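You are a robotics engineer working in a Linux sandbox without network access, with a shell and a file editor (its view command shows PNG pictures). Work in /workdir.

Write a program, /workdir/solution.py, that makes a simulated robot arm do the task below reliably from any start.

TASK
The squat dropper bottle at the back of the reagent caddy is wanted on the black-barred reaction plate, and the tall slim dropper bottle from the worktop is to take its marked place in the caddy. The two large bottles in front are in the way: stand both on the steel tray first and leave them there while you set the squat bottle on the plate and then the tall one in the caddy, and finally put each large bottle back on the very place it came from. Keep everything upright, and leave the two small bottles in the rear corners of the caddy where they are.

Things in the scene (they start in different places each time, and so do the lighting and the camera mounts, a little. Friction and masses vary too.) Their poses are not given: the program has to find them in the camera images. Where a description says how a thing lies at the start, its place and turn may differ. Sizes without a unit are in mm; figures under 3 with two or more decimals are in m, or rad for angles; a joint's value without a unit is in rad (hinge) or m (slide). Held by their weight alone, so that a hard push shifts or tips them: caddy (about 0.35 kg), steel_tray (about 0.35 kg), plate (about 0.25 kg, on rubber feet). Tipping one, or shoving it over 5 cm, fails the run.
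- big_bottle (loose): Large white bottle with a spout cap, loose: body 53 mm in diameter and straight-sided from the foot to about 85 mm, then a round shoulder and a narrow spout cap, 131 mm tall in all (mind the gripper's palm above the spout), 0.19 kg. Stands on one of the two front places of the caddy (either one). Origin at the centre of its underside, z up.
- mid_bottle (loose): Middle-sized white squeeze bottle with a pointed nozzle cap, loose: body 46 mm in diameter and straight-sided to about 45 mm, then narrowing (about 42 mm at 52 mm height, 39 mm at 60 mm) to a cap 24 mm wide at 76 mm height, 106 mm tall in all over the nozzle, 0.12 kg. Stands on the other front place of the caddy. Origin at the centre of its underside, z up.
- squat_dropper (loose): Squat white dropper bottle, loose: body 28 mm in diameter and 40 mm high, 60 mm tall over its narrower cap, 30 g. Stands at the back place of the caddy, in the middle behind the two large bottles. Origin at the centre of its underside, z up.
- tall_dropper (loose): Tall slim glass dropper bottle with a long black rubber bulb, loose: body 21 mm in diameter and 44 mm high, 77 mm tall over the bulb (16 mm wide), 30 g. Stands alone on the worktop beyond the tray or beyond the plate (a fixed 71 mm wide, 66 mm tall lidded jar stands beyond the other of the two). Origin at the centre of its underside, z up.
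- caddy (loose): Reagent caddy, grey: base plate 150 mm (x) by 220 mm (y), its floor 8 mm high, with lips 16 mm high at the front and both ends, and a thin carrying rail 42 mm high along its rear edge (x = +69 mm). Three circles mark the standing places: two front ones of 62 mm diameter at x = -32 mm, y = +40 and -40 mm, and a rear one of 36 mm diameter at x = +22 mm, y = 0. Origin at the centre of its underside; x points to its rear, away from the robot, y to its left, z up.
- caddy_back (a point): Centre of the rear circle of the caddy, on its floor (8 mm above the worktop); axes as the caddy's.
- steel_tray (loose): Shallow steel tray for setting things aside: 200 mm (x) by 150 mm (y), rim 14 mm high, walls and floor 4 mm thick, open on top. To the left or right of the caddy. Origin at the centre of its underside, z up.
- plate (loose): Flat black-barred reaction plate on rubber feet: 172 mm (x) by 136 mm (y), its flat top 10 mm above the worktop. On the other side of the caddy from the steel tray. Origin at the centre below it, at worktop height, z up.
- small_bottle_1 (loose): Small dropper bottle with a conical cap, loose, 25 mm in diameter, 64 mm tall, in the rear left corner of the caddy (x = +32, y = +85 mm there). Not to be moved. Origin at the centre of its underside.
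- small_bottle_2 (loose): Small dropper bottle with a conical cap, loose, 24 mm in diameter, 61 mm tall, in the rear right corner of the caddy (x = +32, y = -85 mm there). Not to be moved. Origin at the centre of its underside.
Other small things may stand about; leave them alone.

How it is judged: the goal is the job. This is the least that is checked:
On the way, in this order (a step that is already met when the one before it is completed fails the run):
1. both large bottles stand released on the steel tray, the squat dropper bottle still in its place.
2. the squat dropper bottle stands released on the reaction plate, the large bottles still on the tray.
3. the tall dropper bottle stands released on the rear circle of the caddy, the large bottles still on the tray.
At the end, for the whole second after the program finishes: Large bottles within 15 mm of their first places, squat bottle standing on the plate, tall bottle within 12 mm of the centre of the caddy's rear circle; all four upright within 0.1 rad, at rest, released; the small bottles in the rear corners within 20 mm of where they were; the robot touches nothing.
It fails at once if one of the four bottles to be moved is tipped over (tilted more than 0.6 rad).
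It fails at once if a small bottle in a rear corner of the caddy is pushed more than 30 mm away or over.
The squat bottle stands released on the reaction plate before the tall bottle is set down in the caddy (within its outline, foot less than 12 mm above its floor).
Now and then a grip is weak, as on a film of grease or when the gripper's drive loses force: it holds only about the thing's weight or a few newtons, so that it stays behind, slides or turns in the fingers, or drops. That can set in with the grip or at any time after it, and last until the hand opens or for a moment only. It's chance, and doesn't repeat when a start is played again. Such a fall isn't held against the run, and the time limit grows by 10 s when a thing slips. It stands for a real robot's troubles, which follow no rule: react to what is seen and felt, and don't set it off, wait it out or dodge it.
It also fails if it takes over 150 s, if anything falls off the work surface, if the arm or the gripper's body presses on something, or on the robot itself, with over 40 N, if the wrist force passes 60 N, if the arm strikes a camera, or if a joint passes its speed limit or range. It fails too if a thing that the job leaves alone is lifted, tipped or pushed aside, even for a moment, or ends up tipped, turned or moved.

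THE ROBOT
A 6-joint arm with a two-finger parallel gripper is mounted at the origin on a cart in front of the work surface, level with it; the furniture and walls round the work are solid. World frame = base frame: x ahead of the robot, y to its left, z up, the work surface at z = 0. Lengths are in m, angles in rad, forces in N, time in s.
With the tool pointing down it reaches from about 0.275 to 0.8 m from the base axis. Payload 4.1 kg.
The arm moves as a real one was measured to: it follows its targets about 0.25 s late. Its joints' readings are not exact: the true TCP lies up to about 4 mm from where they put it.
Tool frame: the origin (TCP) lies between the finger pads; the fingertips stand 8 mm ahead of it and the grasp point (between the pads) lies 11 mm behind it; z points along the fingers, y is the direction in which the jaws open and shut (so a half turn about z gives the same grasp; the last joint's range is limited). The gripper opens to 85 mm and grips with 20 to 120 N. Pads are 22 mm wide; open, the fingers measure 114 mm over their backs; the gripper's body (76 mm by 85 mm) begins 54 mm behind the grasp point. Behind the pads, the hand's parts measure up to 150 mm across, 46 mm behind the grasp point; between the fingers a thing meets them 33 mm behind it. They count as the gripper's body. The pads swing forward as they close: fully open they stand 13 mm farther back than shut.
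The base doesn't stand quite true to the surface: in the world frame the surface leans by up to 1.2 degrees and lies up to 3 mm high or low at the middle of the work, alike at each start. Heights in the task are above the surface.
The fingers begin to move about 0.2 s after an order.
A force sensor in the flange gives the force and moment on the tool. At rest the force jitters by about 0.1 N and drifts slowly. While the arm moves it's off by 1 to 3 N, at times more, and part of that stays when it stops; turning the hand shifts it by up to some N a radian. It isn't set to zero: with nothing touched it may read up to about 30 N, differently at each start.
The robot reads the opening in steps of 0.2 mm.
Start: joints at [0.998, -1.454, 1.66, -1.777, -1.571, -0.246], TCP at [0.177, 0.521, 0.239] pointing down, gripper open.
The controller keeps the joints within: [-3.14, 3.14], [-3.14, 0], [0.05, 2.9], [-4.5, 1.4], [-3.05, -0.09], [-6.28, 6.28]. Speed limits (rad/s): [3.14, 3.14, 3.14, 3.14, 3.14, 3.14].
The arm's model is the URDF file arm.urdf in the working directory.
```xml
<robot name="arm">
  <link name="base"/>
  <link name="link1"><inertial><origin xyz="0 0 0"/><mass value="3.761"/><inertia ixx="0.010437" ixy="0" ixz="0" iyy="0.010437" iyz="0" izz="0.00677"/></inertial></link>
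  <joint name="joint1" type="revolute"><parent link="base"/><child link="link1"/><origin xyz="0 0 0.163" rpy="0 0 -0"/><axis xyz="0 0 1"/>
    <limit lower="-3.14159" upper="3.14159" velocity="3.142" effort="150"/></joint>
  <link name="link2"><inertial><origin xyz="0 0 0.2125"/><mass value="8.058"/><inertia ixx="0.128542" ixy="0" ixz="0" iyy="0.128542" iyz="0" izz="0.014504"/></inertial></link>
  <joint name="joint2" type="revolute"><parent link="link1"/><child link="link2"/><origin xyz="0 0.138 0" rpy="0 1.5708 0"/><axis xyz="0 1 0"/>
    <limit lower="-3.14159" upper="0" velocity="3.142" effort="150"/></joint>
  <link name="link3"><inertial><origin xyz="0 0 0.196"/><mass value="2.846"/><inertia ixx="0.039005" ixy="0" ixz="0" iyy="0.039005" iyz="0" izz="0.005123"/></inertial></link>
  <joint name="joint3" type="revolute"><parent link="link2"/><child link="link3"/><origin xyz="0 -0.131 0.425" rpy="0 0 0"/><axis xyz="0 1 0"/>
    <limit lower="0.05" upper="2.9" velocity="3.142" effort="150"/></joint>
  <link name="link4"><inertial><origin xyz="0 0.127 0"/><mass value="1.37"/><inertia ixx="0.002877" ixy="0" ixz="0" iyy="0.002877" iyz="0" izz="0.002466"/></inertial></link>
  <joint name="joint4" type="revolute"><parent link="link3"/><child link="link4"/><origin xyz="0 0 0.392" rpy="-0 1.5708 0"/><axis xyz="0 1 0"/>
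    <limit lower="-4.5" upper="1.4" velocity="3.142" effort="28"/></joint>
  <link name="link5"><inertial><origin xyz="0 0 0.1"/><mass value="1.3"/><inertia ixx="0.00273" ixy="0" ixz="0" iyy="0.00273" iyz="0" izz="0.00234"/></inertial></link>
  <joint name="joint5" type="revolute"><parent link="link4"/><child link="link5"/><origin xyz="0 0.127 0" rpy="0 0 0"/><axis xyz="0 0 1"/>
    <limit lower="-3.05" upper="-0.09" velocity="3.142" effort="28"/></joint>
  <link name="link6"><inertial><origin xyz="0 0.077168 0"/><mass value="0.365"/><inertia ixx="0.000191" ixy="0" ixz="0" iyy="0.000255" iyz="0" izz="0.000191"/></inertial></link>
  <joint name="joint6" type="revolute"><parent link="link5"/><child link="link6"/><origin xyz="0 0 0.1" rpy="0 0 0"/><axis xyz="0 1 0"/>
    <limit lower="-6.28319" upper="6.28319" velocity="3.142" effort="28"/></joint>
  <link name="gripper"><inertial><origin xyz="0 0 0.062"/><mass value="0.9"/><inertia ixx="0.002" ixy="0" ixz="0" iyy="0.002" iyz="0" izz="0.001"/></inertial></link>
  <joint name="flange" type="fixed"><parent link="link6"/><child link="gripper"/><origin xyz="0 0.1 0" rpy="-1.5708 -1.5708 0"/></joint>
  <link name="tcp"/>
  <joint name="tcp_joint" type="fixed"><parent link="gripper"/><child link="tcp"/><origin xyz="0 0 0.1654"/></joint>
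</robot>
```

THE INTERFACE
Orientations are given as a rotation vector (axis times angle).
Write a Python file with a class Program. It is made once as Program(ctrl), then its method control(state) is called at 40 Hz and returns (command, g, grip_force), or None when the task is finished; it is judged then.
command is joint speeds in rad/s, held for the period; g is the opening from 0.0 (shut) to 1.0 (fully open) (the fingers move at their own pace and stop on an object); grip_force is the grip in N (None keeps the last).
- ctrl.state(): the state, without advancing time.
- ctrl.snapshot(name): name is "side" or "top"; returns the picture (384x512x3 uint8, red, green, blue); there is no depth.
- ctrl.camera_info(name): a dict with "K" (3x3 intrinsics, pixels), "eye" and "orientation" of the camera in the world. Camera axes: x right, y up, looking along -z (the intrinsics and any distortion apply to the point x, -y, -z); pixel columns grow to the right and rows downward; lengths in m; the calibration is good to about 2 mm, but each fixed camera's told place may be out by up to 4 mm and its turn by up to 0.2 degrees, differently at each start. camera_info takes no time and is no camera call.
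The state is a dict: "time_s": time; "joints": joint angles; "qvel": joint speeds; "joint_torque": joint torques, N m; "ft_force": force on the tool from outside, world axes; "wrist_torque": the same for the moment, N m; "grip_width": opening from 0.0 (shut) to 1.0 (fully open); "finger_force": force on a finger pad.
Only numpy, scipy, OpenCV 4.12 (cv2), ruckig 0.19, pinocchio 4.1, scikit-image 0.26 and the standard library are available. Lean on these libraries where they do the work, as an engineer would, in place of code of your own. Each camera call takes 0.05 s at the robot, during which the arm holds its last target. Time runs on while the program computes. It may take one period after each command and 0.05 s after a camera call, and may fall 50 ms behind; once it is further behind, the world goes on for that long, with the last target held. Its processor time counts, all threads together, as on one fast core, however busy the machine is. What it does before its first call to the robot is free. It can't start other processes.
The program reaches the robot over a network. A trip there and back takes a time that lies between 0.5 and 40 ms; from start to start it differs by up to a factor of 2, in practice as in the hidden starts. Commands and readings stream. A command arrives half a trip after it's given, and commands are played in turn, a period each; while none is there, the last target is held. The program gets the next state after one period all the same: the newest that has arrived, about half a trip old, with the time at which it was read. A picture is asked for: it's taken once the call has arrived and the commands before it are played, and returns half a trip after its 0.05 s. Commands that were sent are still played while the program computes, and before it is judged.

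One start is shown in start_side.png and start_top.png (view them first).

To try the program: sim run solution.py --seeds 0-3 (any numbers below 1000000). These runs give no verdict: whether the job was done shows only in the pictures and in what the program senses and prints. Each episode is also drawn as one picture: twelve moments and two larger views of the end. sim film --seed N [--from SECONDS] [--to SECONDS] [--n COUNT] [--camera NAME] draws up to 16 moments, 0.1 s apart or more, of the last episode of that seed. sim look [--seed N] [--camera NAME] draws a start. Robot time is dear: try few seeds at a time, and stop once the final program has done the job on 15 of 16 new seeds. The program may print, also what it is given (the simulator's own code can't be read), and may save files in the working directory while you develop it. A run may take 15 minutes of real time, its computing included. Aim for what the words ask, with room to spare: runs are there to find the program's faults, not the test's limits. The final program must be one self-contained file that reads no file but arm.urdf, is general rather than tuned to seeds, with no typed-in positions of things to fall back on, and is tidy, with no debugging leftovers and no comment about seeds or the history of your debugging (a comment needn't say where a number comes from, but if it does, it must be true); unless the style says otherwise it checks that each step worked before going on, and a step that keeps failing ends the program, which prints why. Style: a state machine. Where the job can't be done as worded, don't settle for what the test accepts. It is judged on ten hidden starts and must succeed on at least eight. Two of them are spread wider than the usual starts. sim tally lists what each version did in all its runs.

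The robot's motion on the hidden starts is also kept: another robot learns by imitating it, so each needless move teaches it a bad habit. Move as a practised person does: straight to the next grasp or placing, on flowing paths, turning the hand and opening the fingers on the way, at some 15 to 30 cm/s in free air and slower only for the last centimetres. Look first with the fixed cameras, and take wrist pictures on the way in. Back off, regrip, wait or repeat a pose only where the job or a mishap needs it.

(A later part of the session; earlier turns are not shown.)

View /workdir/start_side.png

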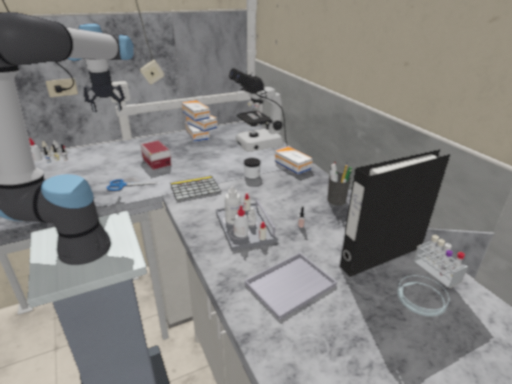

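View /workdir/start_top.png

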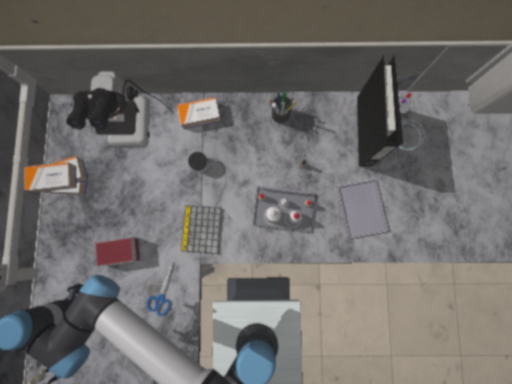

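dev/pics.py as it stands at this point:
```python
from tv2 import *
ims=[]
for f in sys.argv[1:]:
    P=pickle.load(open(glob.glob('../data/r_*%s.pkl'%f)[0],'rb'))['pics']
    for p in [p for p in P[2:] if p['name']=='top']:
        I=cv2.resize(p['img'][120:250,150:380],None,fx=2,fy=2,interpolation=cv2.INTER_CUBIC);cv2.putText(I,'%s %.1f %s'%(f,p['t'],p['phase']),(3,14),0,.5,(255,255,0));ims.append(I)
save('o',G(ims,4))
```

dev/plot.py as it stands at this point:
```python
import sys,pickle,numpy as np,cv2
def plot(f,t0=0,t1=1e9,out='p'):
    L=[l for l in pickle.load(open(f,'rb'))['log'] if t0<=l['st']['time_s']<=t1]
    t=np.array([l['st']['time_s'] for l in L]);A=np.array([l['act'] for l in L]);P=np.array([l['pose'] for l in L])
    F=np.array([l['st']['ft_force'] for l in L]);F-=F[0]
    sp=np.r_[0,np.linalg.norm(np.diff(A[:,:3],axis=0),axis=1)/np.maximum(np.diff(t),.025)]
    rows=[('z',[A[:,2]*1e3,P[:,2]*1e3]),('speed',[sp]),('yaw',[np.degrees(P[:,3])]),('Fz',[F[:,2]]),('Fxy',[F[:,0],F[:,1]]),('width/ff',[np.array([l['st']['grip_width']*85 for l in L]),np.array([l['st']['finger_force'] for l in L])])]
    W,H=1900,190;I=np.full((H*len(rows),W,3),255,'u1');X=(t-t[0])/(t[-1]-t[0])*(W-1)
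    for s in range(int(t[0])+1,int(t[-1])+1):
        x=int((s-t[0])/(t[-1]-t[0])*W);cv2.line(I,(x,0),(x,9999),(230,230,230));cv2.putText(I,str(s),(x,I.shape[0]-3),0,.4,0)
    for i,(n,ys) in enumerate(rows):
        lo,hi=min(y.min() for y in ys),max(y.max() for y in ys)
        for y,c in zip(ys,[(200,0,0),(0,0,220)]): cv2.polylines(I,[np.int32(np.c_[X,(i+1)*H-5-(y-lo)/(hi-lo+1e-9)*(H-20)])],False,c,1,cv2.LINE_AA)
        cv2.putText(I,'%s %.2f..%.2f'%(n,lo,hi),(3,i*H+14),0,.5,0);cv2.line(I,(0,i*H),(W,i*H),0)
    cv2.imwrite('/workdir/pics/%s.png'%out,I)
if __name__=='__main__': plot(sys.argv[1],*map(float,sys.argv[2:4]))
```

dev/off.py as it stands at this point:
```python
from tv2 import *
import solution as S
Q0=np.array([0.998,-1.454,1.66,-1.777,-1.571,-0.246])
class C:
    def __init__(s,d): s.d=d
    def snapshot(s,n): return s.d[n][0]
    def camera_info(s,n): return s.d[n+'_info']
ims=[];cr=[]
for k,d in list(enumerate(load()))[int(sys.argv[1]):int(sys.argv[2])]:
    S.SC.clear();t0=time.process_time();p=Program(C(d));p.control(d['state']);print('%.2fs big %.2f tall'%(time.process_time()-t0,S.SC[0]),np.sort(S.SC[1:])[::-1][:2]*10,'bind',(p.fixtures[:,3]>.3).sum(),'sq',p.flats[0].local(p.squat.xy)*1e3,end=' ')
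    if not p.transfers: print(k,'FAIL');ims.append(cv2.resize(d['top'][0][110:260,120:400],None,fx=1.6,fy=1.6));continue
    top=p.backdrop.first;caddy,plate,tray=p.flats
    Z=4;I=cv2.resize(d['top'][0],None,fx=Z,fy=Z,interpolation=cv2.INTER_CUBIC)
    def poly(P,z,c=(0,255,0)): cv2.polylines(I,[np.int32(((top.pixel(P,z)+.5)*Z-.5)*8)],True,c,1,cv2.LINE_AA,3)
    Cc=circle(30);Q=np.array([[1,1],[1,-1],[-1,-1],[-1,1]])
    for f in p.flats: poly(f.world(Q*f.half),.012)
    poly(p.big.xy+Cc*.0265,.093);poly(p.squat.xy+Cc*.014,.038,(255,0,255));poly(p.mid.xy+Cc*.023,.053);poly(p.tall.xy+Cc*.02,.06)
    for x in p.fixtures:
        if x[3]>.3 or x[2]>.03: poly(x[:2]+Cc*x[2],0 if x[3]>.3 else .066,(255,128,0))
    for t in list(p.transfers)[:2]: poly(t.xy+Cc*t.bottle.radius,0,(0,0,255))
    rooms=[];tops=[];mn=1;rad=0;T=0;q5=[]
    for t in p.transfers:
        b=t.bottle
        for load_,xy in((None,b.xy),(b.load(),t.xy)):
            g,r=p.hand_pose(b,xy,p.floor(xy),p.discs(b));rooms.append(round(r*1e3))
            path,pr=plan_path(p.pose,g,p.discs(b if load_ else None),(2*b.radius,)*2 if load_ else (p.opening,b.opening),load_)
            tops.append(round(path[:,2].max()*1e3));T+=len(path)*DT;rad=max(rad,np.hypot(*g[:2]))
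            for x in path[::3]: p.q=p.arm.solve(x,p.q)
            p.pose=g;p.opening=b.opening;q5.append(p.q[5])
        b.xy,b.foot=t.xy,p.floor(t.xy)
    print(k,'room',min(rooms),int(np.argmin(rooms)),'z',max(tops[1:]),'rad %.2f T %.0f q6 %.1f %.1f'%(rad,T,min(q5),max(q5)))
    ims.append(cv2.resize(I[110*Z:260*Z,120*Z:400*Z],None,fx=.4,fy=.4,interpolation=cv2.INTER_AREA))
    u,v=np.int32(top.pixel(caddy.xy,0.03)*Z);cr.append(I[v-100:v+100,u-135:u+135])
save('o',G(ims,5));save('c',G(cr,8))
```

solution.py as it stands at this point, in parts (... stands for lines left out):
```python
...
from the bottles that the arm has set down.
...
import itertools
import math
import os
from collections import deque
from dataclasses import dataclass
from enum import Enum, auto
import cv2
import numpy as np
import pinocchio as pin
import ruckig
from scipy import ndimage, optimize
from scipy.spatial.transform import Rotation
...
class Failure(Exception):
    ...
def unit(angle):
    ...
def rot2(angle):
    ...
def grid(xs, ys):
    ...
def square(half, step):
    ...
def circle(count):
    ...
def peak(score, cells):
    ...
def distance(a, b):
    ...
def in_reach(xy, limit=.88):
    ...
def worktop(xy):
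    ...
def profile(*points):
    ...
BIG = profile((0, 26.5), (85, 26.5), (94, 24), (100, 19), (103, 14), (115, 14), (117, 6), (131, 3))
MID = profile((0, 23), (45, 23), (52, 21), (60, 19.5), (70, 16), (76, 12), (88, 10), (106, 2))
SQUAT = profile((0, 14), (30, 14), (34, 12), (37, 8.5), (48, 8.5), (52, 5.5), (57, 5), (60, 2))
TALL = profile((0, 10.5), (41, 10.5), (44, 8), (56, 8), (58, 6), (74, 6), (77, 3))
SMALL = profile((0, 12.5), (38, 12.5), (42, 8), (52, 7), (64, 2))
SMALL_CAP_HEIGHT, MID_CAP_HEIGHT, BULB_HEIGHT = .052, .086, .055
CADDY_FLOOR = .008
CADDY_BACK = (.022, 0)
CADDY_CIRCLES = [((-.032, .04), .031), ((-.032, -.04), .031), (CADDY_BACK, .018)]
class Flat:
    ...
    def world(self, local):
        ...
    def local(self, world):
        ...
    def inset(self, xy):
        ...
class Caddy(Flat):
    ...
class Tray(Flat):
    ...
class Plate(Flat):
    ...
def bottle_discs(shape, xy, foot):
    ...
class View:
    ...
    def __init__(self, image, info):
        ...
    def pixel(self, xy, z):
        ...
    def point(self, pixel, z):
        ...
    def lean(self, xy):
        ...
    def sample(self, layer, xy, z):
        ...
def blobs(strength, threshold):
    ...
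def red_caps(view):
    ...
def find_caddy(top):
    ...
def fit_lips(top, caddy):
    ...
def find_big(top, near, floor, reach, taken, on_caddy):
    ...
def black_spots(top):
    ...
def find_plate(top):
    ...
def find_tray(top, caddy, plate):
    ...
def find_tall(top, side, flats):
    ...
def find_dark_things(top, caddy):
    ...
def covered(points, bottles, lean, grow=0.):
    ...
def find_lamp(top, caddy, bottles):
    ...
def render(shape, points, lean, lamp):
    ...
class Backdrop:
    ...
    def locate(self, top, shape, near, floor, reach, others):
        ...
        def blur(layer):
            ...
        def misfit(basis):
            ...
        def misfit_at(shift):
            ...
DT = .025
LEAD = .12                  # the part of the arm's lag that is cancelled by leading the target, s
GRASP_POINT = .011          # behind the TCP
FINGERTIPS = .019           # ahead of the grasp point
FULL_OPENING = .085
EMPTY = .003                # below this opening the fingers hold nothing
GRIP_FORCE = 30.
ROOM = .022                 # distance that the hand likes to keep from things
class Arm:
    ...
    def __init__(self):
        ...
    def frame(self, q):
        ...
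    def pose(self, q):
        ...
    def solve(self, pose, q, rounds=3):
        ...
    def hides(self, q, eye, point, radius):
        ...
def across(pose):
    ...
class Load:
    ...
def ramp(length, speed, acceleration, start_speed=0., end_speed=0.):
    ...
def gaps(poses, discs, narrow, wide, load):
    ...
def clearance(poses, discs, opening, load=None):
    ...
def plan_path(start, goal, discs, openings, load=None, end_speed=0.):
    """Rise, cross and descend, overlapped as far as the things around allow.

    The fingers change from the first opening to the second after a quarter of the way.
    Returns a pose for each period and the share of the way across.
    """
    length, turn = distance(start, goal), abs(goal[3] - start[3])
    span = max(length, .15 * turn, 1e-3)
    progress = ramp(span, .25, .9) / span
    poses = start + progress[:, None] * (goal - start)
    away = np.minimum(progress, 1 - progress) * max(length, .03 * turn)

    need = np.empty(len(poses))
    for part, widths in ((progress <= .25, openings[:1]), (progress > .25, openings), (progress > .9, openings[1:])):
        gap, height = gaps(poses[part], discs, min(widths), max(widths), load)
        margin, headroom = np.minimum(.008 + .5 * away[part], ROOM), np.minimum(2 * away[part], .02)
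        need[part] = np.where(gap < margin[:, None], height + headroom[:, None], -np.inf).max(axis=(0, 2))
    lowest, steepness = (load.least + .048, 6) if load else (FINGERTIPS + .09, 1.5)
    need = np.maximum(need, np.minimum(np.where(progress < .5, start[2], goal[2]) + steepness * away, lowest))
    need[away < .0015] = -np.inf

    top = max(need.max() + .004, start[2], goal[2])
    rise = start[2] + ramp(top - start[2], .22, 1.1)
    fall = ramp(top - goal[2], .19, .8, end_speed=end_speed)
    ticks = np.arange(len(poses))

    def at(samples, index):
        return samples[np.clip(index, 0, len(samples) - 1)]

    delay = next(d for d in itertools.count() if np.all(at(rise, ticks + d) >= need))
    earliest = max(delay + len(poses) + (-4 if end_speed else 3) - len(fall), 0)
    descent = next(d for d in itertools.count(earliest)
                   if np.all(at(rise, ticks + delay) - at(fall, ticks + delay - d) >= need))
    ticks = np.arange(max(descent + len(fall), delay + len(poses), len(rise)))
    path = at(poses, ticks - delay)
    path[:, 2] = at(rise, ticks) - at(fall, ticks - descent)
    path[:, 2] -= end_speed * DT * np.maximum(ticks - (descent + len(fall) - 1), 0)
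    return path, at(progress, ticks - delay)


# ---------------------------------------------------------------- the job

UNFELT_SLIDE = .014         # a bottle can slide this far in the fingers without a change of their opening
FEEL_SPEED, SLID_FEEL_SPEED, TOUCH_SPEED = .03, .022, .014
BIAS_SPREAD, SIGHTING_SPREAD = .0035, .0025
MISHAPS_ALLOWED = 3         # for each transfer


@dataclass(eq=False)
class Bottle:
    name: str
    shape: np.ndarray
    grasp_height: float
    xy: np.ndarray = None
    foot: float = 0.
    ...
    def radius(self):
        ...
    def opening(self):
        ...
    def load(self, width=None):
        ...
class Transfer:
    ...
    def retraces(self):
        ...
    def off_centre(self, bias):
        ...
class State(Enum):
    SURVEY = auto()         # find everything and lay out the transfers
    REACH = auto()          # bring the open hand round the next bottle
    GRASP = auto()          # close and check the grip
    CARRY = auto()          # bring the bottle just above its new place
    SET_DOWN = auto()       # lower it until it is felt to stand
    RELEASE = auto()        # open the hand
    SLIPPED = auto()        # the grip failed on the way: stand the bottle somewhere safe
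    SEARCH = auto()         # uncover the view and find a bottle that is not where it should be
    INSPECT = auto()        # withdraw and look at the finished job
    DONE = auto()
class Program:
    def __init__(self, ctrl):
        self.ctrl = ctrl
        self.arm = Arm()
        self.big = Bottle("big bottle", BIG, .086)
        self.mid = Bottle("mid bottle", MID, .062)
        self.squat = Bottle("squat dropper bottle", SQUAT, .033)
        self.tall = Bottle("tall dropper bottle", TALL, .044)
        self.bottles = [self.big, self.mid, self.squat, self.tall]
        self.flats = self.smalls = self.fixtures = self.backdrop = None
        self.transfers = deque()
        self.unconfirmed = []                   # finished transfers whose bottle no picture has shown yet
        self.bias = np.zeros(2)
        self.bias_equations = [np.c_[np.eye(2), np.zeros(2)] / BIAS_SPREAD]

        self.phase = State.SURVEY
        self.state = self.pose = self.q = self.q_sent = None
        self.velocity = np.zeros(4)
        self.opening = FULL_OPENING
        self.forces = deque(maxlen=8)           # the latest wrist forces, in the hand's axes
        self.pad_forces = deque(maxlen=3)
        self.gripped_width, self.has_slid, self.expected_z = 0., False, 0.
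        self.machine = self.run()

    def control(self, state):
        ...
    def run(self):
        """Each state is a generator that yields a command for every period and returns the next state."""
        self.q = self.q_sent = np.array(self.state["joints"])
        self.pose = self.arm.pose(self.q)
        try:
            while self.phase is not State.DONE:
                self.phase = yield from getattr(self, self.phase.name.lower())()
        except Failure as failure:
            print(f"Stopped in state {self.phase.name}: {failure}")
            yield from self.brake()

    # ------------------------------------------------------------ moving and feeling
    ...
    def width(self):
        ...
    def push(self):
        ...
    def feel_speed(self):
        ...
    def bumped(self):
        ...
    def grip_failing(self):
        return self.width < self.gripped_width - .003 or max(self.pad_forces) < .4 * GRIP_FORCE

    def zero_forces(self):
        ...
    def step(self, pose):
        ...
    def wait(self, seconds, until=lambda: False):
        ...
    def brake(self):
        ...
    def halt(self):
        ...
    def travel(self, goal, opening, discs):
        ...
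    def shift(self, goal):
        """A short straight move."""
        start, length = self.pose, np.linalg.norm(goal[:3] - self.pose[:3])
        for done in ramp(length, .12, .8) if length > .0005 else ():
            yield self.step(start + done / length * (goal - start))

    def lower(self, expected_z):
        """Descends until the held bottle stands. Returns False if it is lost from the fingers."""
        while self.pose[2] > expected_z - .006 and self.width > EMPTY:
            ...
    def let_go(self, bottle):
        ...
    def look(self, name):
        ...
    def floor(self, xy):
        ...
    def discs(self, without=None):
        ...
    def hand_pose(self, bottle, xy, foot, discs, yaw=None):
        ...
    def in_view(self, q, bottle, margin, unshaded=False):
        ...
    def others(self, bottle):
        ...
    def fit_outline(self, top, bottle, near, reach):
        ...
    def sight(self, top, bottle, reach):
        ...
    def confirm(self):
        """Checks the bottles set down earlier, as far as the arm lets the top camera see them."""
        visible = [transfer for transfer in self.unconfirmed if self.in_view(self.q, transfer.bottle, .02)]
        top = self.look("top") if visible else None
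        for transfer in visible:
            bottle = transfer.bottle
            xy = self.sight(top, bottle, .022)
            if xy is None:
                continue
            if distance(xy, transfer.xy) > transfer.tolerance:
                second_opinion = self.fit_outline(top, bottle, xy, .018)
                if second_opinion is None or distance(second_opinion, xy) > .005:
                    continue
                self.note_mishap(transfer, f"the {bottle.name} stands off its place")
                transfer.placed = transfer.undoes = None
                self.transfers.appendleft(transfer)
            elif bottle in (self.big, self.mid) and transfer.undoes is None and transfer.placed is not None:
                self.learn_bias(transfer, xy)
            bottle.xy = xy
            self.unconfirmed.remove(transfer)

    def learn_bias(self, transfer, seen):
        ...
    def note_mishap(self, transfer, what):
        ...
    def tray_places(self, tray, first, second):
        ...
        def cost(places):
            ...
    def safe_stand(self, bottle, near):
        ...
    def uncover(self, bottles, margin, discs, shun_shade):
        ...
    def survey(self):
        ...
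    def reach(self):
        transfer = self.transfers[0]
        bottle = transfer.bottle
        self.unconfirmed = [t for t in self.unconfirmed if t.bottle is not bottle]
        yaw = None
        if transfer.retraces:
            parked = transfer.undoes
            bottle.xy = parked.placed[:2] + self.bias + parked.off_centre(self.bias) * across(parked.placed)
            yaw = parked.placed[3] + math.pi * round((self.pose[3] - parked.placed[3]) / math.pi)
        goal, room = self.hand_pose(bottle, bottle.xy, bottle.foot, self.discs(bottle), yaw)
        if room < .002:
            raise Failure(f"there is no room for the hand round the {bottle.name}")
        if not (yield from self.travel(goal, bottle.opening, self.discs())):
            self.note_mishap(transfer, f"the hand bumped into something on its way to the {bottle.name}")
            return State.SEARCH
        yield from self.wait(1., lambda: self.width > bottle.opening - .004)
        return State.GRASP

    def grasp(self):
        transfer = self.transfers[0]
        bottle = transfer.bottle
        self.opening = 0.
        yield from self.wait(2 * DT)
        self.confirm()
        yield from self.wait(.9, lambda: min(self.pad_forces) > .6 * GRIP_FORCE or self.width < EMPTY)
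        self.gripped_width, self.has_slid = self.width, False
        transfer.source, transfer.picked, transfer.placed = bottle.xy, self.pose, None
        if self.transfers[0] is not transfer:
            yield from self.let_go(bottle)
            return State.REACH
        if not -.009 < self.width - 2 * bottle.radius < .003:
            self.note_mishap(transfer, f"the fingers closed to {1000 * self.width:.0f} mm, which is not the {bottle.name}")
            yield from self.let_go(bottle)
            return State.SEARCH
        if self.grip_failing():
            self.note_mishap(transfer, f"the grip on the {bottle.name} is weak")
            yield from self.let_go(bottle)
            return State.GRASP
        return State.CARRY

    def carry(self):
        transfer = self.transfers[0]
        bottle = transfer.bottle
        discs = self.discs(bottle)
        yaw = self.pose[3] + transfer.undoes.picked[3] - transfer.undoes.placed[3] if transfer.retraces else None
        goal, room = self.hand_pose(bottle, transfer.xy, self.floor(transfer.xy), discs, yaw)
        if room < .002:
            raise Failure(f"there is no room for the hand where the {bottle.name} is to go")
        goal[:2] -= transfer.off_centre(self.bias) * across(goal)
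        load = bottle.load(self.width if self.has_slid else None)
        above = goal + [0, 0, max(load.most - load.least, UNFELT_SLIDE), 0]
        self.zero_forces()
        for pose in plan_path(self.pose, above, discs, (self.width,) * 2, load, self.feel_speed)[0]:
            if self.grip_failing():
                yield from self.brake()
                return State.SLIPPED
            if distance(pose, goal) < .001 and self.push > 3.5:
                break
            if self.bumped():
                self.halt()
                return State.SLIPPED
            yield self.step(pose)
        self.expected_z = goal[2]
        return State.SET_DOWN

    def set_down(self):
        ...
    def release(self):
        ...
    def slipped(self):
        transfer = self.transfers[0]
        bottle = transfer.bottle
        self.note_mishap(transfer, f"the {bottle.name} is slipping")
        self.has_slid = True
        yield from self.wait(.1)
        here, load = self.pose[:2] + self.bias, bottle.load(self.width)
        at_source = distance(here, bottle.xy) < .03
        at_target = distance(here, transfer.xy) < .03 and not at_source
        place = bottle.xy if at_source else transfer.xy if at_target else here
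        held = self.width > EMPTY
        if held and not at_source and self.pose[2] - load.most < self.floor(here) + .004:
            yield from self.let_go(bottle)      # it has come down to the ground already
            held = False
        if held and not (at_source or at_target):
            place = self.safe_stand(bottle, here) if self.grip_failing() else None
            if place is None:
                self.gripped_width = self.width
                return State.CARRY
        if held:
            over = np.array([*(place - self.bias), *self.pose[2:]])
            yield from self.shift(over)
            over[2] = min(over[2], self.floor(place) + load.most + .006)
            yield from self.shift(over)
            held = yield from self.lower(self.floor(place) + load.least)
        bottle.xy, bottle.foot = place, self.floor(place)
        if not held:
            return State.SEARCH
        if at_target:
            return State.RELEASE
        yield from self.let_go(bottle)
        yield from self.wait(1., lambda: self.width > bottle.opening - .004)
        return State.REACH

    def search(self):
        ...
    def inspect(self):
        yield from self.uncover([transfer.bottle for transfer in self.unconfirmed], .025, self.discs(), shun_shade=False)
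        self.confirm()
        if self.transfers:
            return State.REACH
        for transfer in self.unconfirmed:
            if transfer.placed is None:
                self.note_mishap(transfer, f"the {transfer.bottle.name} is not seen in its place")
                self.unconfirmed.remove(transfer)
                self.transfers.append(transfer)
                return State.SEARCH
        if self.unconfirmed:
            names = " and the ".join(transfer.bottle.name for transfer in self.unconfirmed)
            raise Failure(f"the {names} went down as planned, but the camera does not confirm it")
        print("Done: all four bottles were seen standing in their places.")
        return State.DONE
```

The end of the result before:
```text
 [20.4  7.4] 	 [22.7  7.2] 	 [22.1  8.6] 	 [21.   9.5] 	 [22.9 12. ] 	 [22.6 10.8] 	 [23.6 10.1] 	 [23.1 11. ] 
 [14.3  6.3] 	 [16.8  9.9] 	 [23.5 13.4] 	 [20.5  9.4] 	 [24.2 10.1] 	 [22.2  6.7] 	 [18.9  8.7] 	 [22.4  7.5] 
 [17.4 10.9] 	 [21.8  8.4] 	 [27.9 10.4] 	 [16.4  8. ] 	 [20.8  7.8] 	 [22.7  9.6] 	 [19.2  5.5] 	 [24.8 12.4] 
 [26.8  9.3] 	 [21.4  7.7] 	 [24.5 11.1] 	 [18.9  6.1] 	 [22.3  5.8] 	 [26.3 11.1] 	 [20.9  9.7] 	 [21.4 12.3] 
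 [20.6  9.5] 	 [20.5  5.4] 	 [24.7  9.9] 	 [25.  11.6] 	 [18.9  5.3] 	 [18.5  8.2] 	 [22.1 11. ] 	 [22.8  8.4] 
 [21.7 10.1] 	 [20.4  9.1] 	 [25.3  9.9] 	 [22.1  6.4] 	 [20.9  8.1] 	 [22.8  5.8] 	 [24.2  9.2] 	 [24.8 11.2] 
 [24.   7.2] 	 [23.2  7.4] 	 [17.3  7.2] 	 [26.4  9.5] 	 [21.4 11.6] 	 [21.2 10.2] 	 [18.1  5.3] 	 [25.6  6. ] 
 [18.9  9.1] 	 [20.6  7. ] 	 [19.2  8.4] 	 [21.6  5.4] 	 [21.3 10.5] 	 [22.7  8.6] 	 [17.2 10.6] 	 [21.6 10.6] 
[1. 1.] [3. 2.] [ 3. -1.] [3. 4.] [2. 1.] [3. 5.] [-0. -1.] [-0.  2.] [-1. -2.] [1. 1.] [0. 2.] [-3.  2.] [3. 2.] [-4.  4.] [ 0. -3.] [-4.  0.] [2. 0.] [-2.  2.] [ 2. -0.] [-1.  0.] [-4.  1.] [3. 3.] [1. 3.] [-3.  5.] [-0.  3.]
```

```bash
cd /workdir; mk(){ (cat solution.py dev/logger.py; echo "INJ=$2"; cat dev/inj.py) > dev/$1.py; }
mk i1 "{0:(0,8),1:(0,12),2:(0,5),3:(0,7),4:(6,4),5:(6,3)}"; mk i2 "{0:(28,2),1:(28,2),2:(30,2),3:(25,2),4:(55,3),5:(50,3)}";mk i3 "{2:(3,12),3:(0,14),4:(10,6),5:(0,20)}"
sim run dev/i1.py --seeds 20 | grep -v drawn; sim run dev/i2.py --seeds 21-22 | grep -v drawn;  sim run dev/i3.py --seeds 23 | grep -v drawn
```

```text
seed 20: ran (54.39 s, 0.17 s of it while the program computed)
  peaks (forces smoothed over 0.04 s; joint_speed as a share of its limit): {'wrist_N': 25.95, 'joint_speed': 0.42}
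  printed:
    4.2 s: the big bottle is slipping
    11 big None; 11.7 s: the mid bottle is slipping
    12 big [-3.  1.]; 19 mid [ 3. -0.]; 19.6 s: the squat dropper bottle is slipping
    28.4 s: the tall dropper bottle is slipping
    33 squ [ 2. -1.]; 35 tal [0. 2.]; 36.4 s: the mid bottle is slipping
    45.8 s: the big bottle is slipping
    53 mid [5. 1.]; 53 big [ 0. -1.]; Done: all four bottles were seen standing in their places.
    /workdir/data/r_1799217170903.pkl t 52.9917 bias [-0.9 -2. ] touch [14.6, 0.3, 22.9, -0.2, 6.1, 0.8, 15.5, -0.3, 3.2, 0.8, 18.3, 0.2]
1 run
seed 21: ran (33.57 s, 0.36 s of it while the program computed)
  peaks (forces smoothed over 0.04 s; joint_speed as a share of its limit): {'wrist_N': 19.52, 'joint_speed': 0.27}
  printed:
    10 mid [ 0. -0.]; 11.3 s: the big bottle is slipping
    17 big [-4.  2.]; 18.2 s: the squat dropper bottle is slipping
    25 squ [5. 5.]; 28 tal [-0.  7.]; 29.9 s: the big bottle is slipping
    32 big None; 32 big None; 32 big None; Stopped in state SEARCH: the big bottle is not seen standing; it has probably fallen over
    /workdir/data/r_1799217219894.pkl t 32.2667 bias [ 0.2 -0. ] touch [0.7, 15.9, 12.7, 3.4]
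seed 22: ran (14.02 s, 0.2 s of it while the program computed)
  peaks (forces smoothed over 0.04 s; joint_speed as a share of its limit): {'wrist_N': 15.02, 'joint_speed': 0.24}
  printed:
    9 mid [-2. -1.]; 10.4 s: the big bottle is slipping
    12 big None; 12 big None; 12 big None; Stopped in state SEARCH: the big bottle is not seen standing; it has probably fallen over
    /workdir/data/r_1799217192967.pkl t 12.725 bias [-1.2 -0.2] touch [0.0]
2 run
seed 23: ran (63.48 s, 0.17 s of it while the program computed)
  peaks (forces smoothed over 0.04 s; joint_speed as a share of its limit): {'wrist_N': 56.35, 'joint_speed': 0.29}
  printed:
    10 mid [-0.  1.]; 17 big [-2.  0.]; 18.1 s: the squat dropper bottle is slipping
    27 squ [ 1. -2.]; 28.2 s: the tall dropper bottle is slipping
    30.7 s: the tall dropper bottle is slipping
    40 tal [ 1. -2.]; 41.3 s: the big bottle is slipping
    44 big [-5.  5.]; 54 big [ 2. -1.]; 54.8 s: the mid bottle is slipping
    62 mid [ 7. 11.]; Stopped in state INSPECT: the mid bottle went down as planned, but the camera does not confirm it
    /workdir/data/r_1799217318608.pkl t 62.1833 bias [-0.6  0.8] touch [0.8, -0.0, 30.9, 0.1, 25.8, -6.2, -0.6, 52.7, 0.3, 4.5, -0.1]
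1 run
```

```bash
cd /workdir/dev; python3 pics.py 219894 192967 318608; python3 plot.py ../data/r_1799217318608.pkl 16 63; python3 -c "
import plot;plot.plot('../data/r_1799217192967.pkl',9,12,'p2')"
```

View /workdir/pics/o.png

View /workdir/pics/p.png

View /workdir/pics/p2.png

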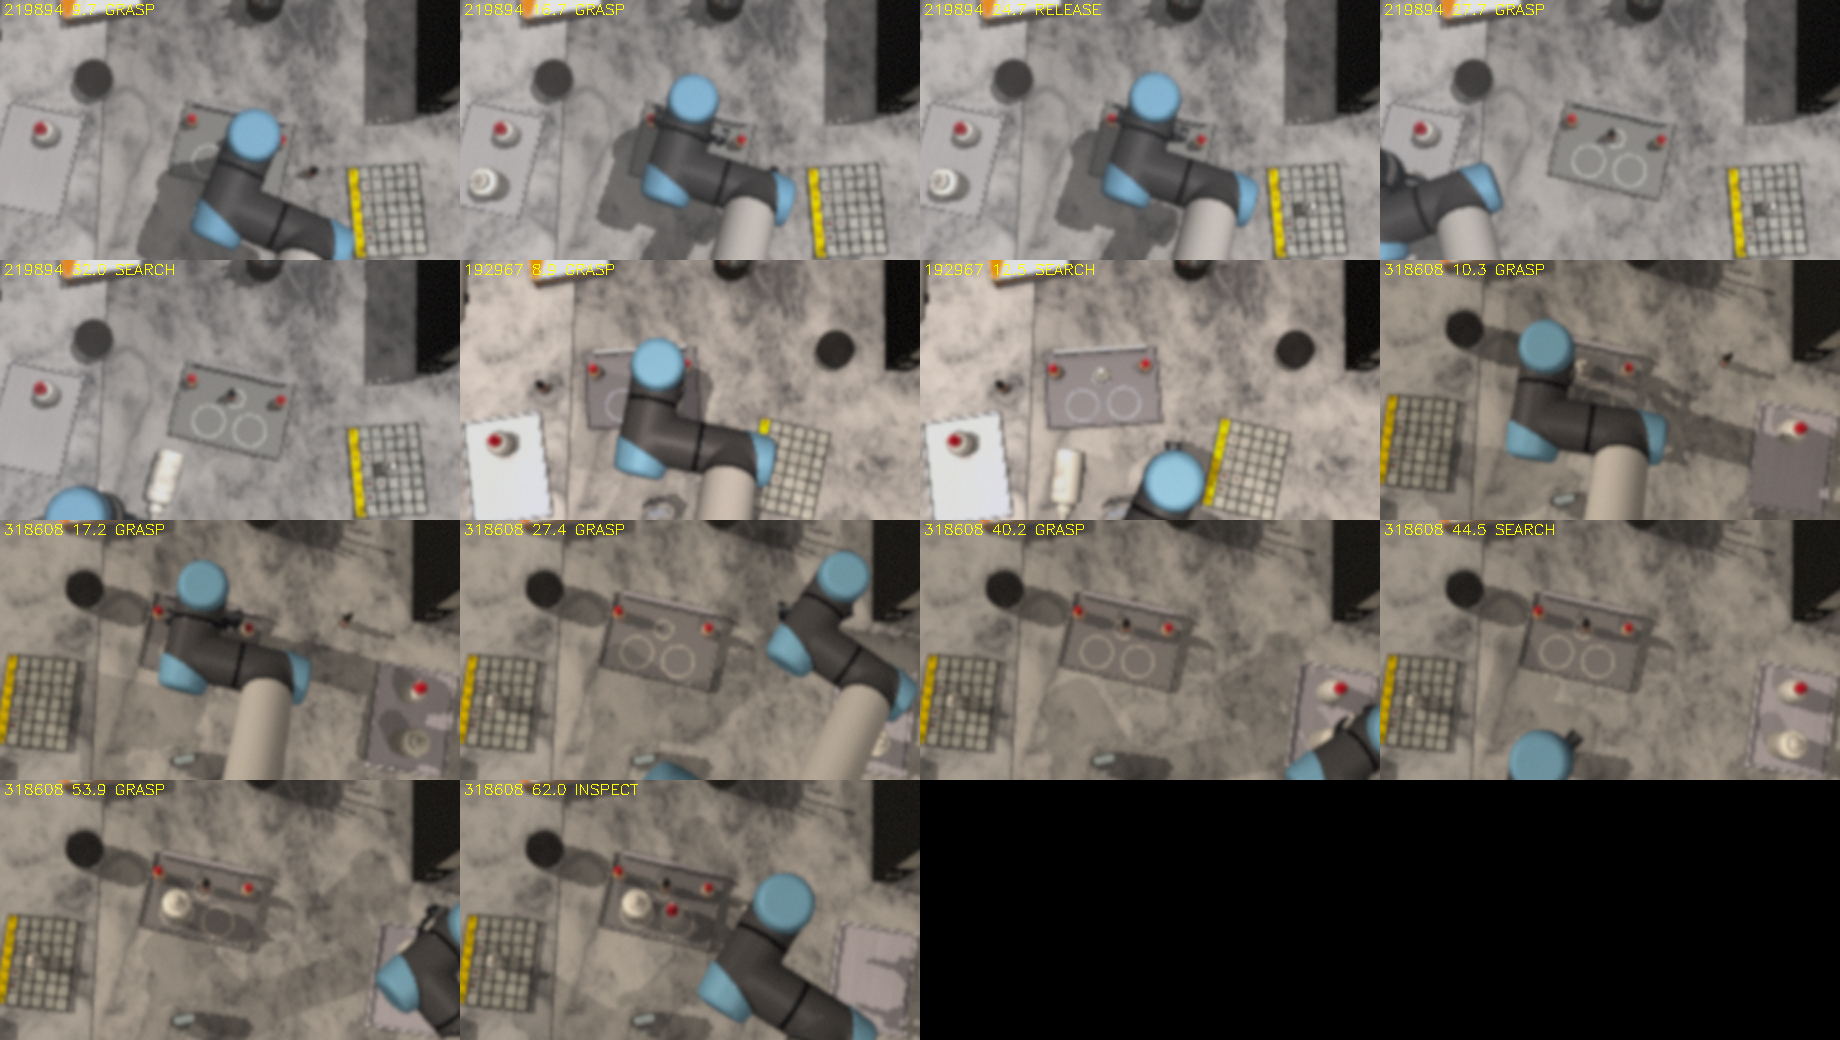

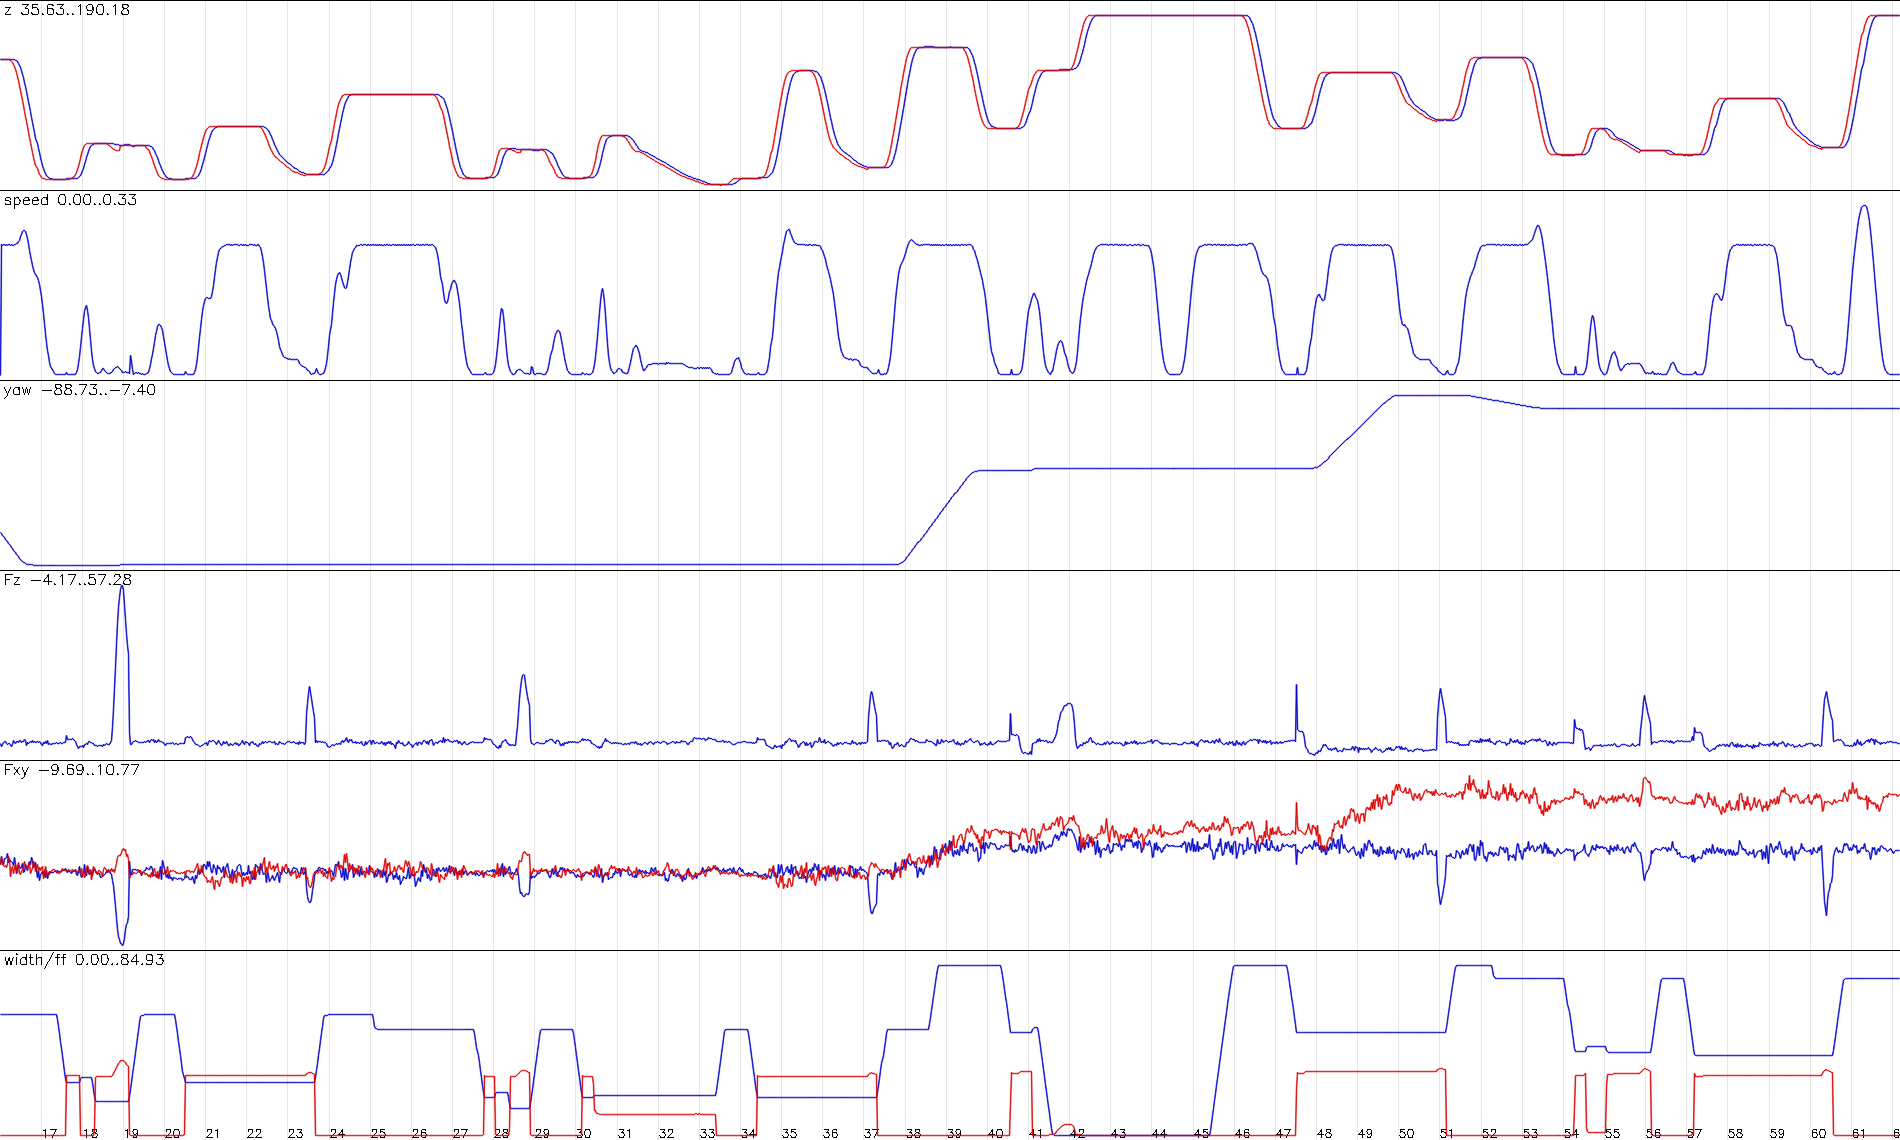

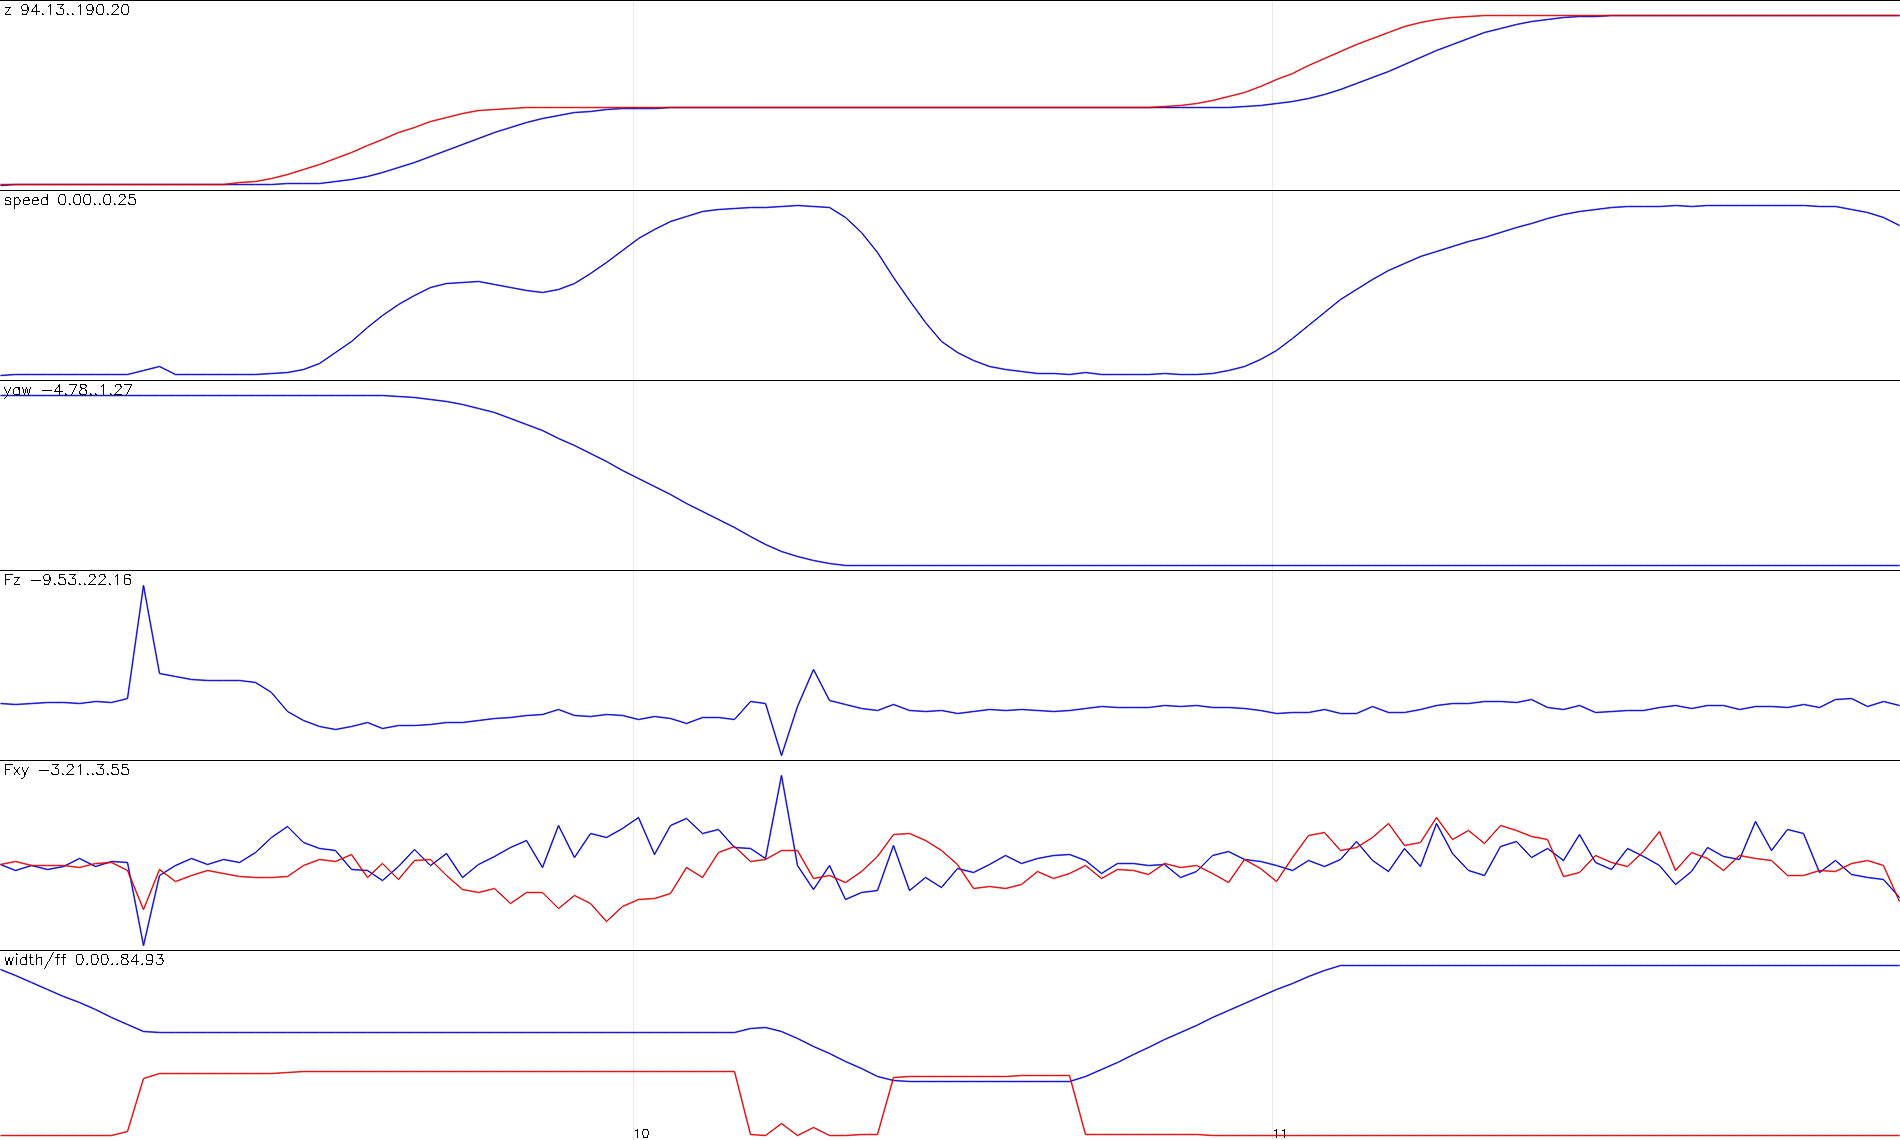

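```bash
cd /workdir; python3 - <<'E'
s=open('solution.py').read()
def rep(a,b,n=1):
    global s
    assert s.count(a)==n,(a,s.count(a)); s=s.replace(a,b)
def between(a,b,new):
    global s
    i=s.index(a);j=s.index(b,i); s=s[:i]+new+s[j:]
s=''.join(l for l in s.splitlines(True) if '#DEV' not in l)
rep("    grasp_height: float\n    xy:","    grasp_height: float\n    least_grip: float           # pad force below which it is not safely held, N\n    xy:")
rep("BIG, .086)","BIG, .086, 12.)");rep("MID, .062)","MID, .062, 12.)");rep("SQUAT, .033)","SQUAT, .033, 3.5)");rep("TALL, .044)","TALL, .044, 3.5)")
rep("max(self.pad_forces) < .4 * GRIP_FORCE","max(self.pad_forces) < self.transfers[0].bottle.least_grip")
rep("min(self.pad_forces) > .6 * GRIP_FORCE","min(self.pad_forces) > bottle.least_grip")
rep('''                second_opinion = self.fit_outline(top, bottle, xy, .018)
                if second_opinion is None or distance(second_opinion, xy) > .005:
''','''                # Shadows can mislead every feature but the red cap, so the outline must agree.
                outline = xy if bottle is self.mid else self.fit_outline(top, bottle, xy, .018)
                if outline is None or distance(outline, xy) > .005:
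''')
rep("            if transfer.placed is None:\n                self.note_mishap","            if transfer.placed is None or transfer.mishaps:\n                self.note_mishap")
rep('''                yield from self.brake()
                return State.SLIPPED
            if distance(pose''','''                return State.SLIPPED
            if distance(pose''')
between("        self.has_slid = True\n","        bottle.xy, bottle.foot = place, self.floor(place)",'''        self.has_slid = True
        landing = (self.arm.pose(self.state["joints"]) + FALL_TIME * self.velocity)[:2] + self.bias
        yield from self.brake()
        yield from self.wait(.3, lambda: min(self.pad_forces) > bottle.least_grip or self.width < EMPTY)
        here, load = self.pose[:2] + self.bias, bottle.load(self.width)
        held = self.width > EMPTY
        landed = not held or self.pose[2] - load.most < self.floor(landing) + .004
        at_source = distance(landing if landed else here, bottle.xy) < .025
        at_target = distance(here, transfer.xy) < .025 and not (at_source or landed)
        if at_source or at_target:
            place = bottle.xy if at_source else transfer.xy
        elif landed:
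            place = landing
        else:
            place = self.safe_stand(bottle, here) if self.grip_failing() else None
            if place is None:
                self.gripped_width = self.width
                return State.CARRY
        if held:
            yield from self.shift(np.array([*(place - self.bias), *self.pose[2:]]))
            held = yield from self.lower(self.floor(place) + load.least)
''')
rep('''        yield from self.wait(1., lambda: self.width > bottle.opening - .004)
        return State.REACH
''','''        yield from self.wait(1., lambda: self.width > bottle.opening - .004)
        return State.SEARCH if landed and not at_source else State.REACH
''')
rep("BIAS_SPREAD, SIGHT","FALL_TIME = .04             # from the first sign of a lost grip until a low-carried bottle lands\nBIAS_SPREAD, SIGHT")
rep('''        start, length = self.pose, np.linalg.norm(goal[:3] - self.pose[:3])
        for done in ramp(length, .12, .8) if length > .0005 else ():
''','''        start, length = self.pose, np.linalg.norm(goal[:3] - self.pose[:3])
        self.zero_forces()
        for done in ramp(length, .1, .8) if length > .0005 else ():
            if self.bumped():
                self.halt()
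                break
''')
rep('"""A short straight move."""','"""A short straight move, cut short by a bump."""')
open('solution.py','w').write(s)
s=open('dev/off.py').read();s=s.replace("S.SC.clear();","").replace("print('%.2fs big %.2f tall'%(time.process_time()-t0,S.SC[0]),np.sort(S.SC[1:])[::-1][:2]*10,","print(");open('dev/off.py','w').write(s)
E
mk(){ (cat solution.py dev/logger.py; echo "INJ=$2"; cat dev/inj.py) > dev/$1.py; }
mk i2 "{0:(28,3),1:(28,2),2:(30,2),3:(25,2),4:(55,3),5:(50,3)}";mk i3 "{2:(3,12),3:(0,14),4:(10,6),5:(0,20)}"
sim run dev/i2.py --seeds 21-22 | grep -v drawn;  sim run dev/i3.py --seeds 23-24 | grep -v drawn
```

```text
seed 21: ran (34.11 s, 0.33 s of it while the program computed)
  peaks (forces smoothed over 0.04 s; joint_speed as a share of its limit): {'wrist_N': 25.0, 'joint_speed': 0.27}
  printed:
    5.2 s: the mid bottle is slipping
    10 mid [ 0. -0.]; 11.7 s: the big bottle is slipping
    17 big [-4.  2.]; 24 squ [5. 5.]; 27 tal [0. 7.]; 29.4 s: the big bottle is slipping
    33 big None; 33 big None; 33 big None; Stopped in state SEARCH: the big bottle is not seen standing; it has probably fallen over
    /workdir/data/r_1799217430348.pkl t 32.8083 bias [0. 0.] touch [0.6, 15.9, 12.9, 3.4, 52.0]
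seed 22: ran (15.5 s, 0.28 s of it while the program computed)
  peaks (forces smoothed over 0.04 s; joint_speed as a share of its limit): {'wrist_N': 16.85, 'joint_speed': 0.24}
  printed:
    4.9 s: the mid bottle is slipping
    9 mid [-2. -1.]; 10.8 s: the big bottle is slipping
    14 big None; 14 big None; 14 big [-45. -26.]; Stopped in state SEARCH: the big bottle is not seen standing; it has probably fallen over
    /workdir/data/r_1799217405742.pkl t 14.2 bias [0. 0.] touch [0.1, 51.8]
2 run
seed 23: ran (63.95 s, 0.34 s of it while the program computed)
  peaks (forces smoothed over 0.04 s; joint_speed as a share of its limit): {'wrist_N': 18.99, 'joint_speed': 0.29}
  printed:
    10 mid [-0.  1.]; 17 big [-2.  0.]; 18.0 s: the squat dropper bottle is slipping
    28 squ [ 2. -2.]; 28.2 s: the tall dropper bottle is slipping
    36 tal [ 1. -2.]; 36.9 s: the big bottle is slipping
    40 big [-5.  3.]; 49 big [ 1. -1.]; 50.0 s: the mid bottle is slipping
    58 mid [ 4. 12.]; 57.5 s: the mid bottle stands off its place
    63 mid [0. 0.]; Done: all four bottles were seen standing in their places.
    /workdir/data/r_1799217532093.pkl t 62.5417 bias [-0.6  0.9] touch [0.8, -0.0, 32.1, -2.9, 26.3, -0.6, 0.3, 4.3, -0.0, 0.2]
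seed 24: ran (48.13 s, 0.2 s of it while the program computed)
  peaks (forces smoothed over 0.04 s; joint_speed as a share of its limit): {'wrist_N': 20.51, 'joint_speed': 0.28}
  printed:
    9 mid [-5.  2.]; 15 big None; 16.1 s: the squat dropper bottle is slipping
    17 big None; 18 big None; 21 big None; 23 big None; 24.2 s: the tall dropper bottle is slipping
    25 big None; 26 big None; 29 big None; 29 squ [2. 6.]; 32 tal [1. 7.]; 32.5 s: the big bottle is slipping
    35 big None; 35 big [ 1. 37.]; 37.3 s: the fingers closed to 1 mm, which is not the big bottle
    40 big [-1.  0.]; 42.0 s: the fingers closed to 1 mm, which is not the big bottle
    44 big [1. 0.]; 46.7 s: the fingers closed to 1 mm, which is not the big bottle
    Stopped in state GRASP: moving the big bottle keeps failing; last of all, the fingers closed to 1 mm, which is not the big bottle
    /workdir/data/r_1799217507289.pkl t 46.8333 bias [-3.   0.2] touch [1.0, 0.3, 37.4, 0.3, 26.2, -0.1]
2 run
```

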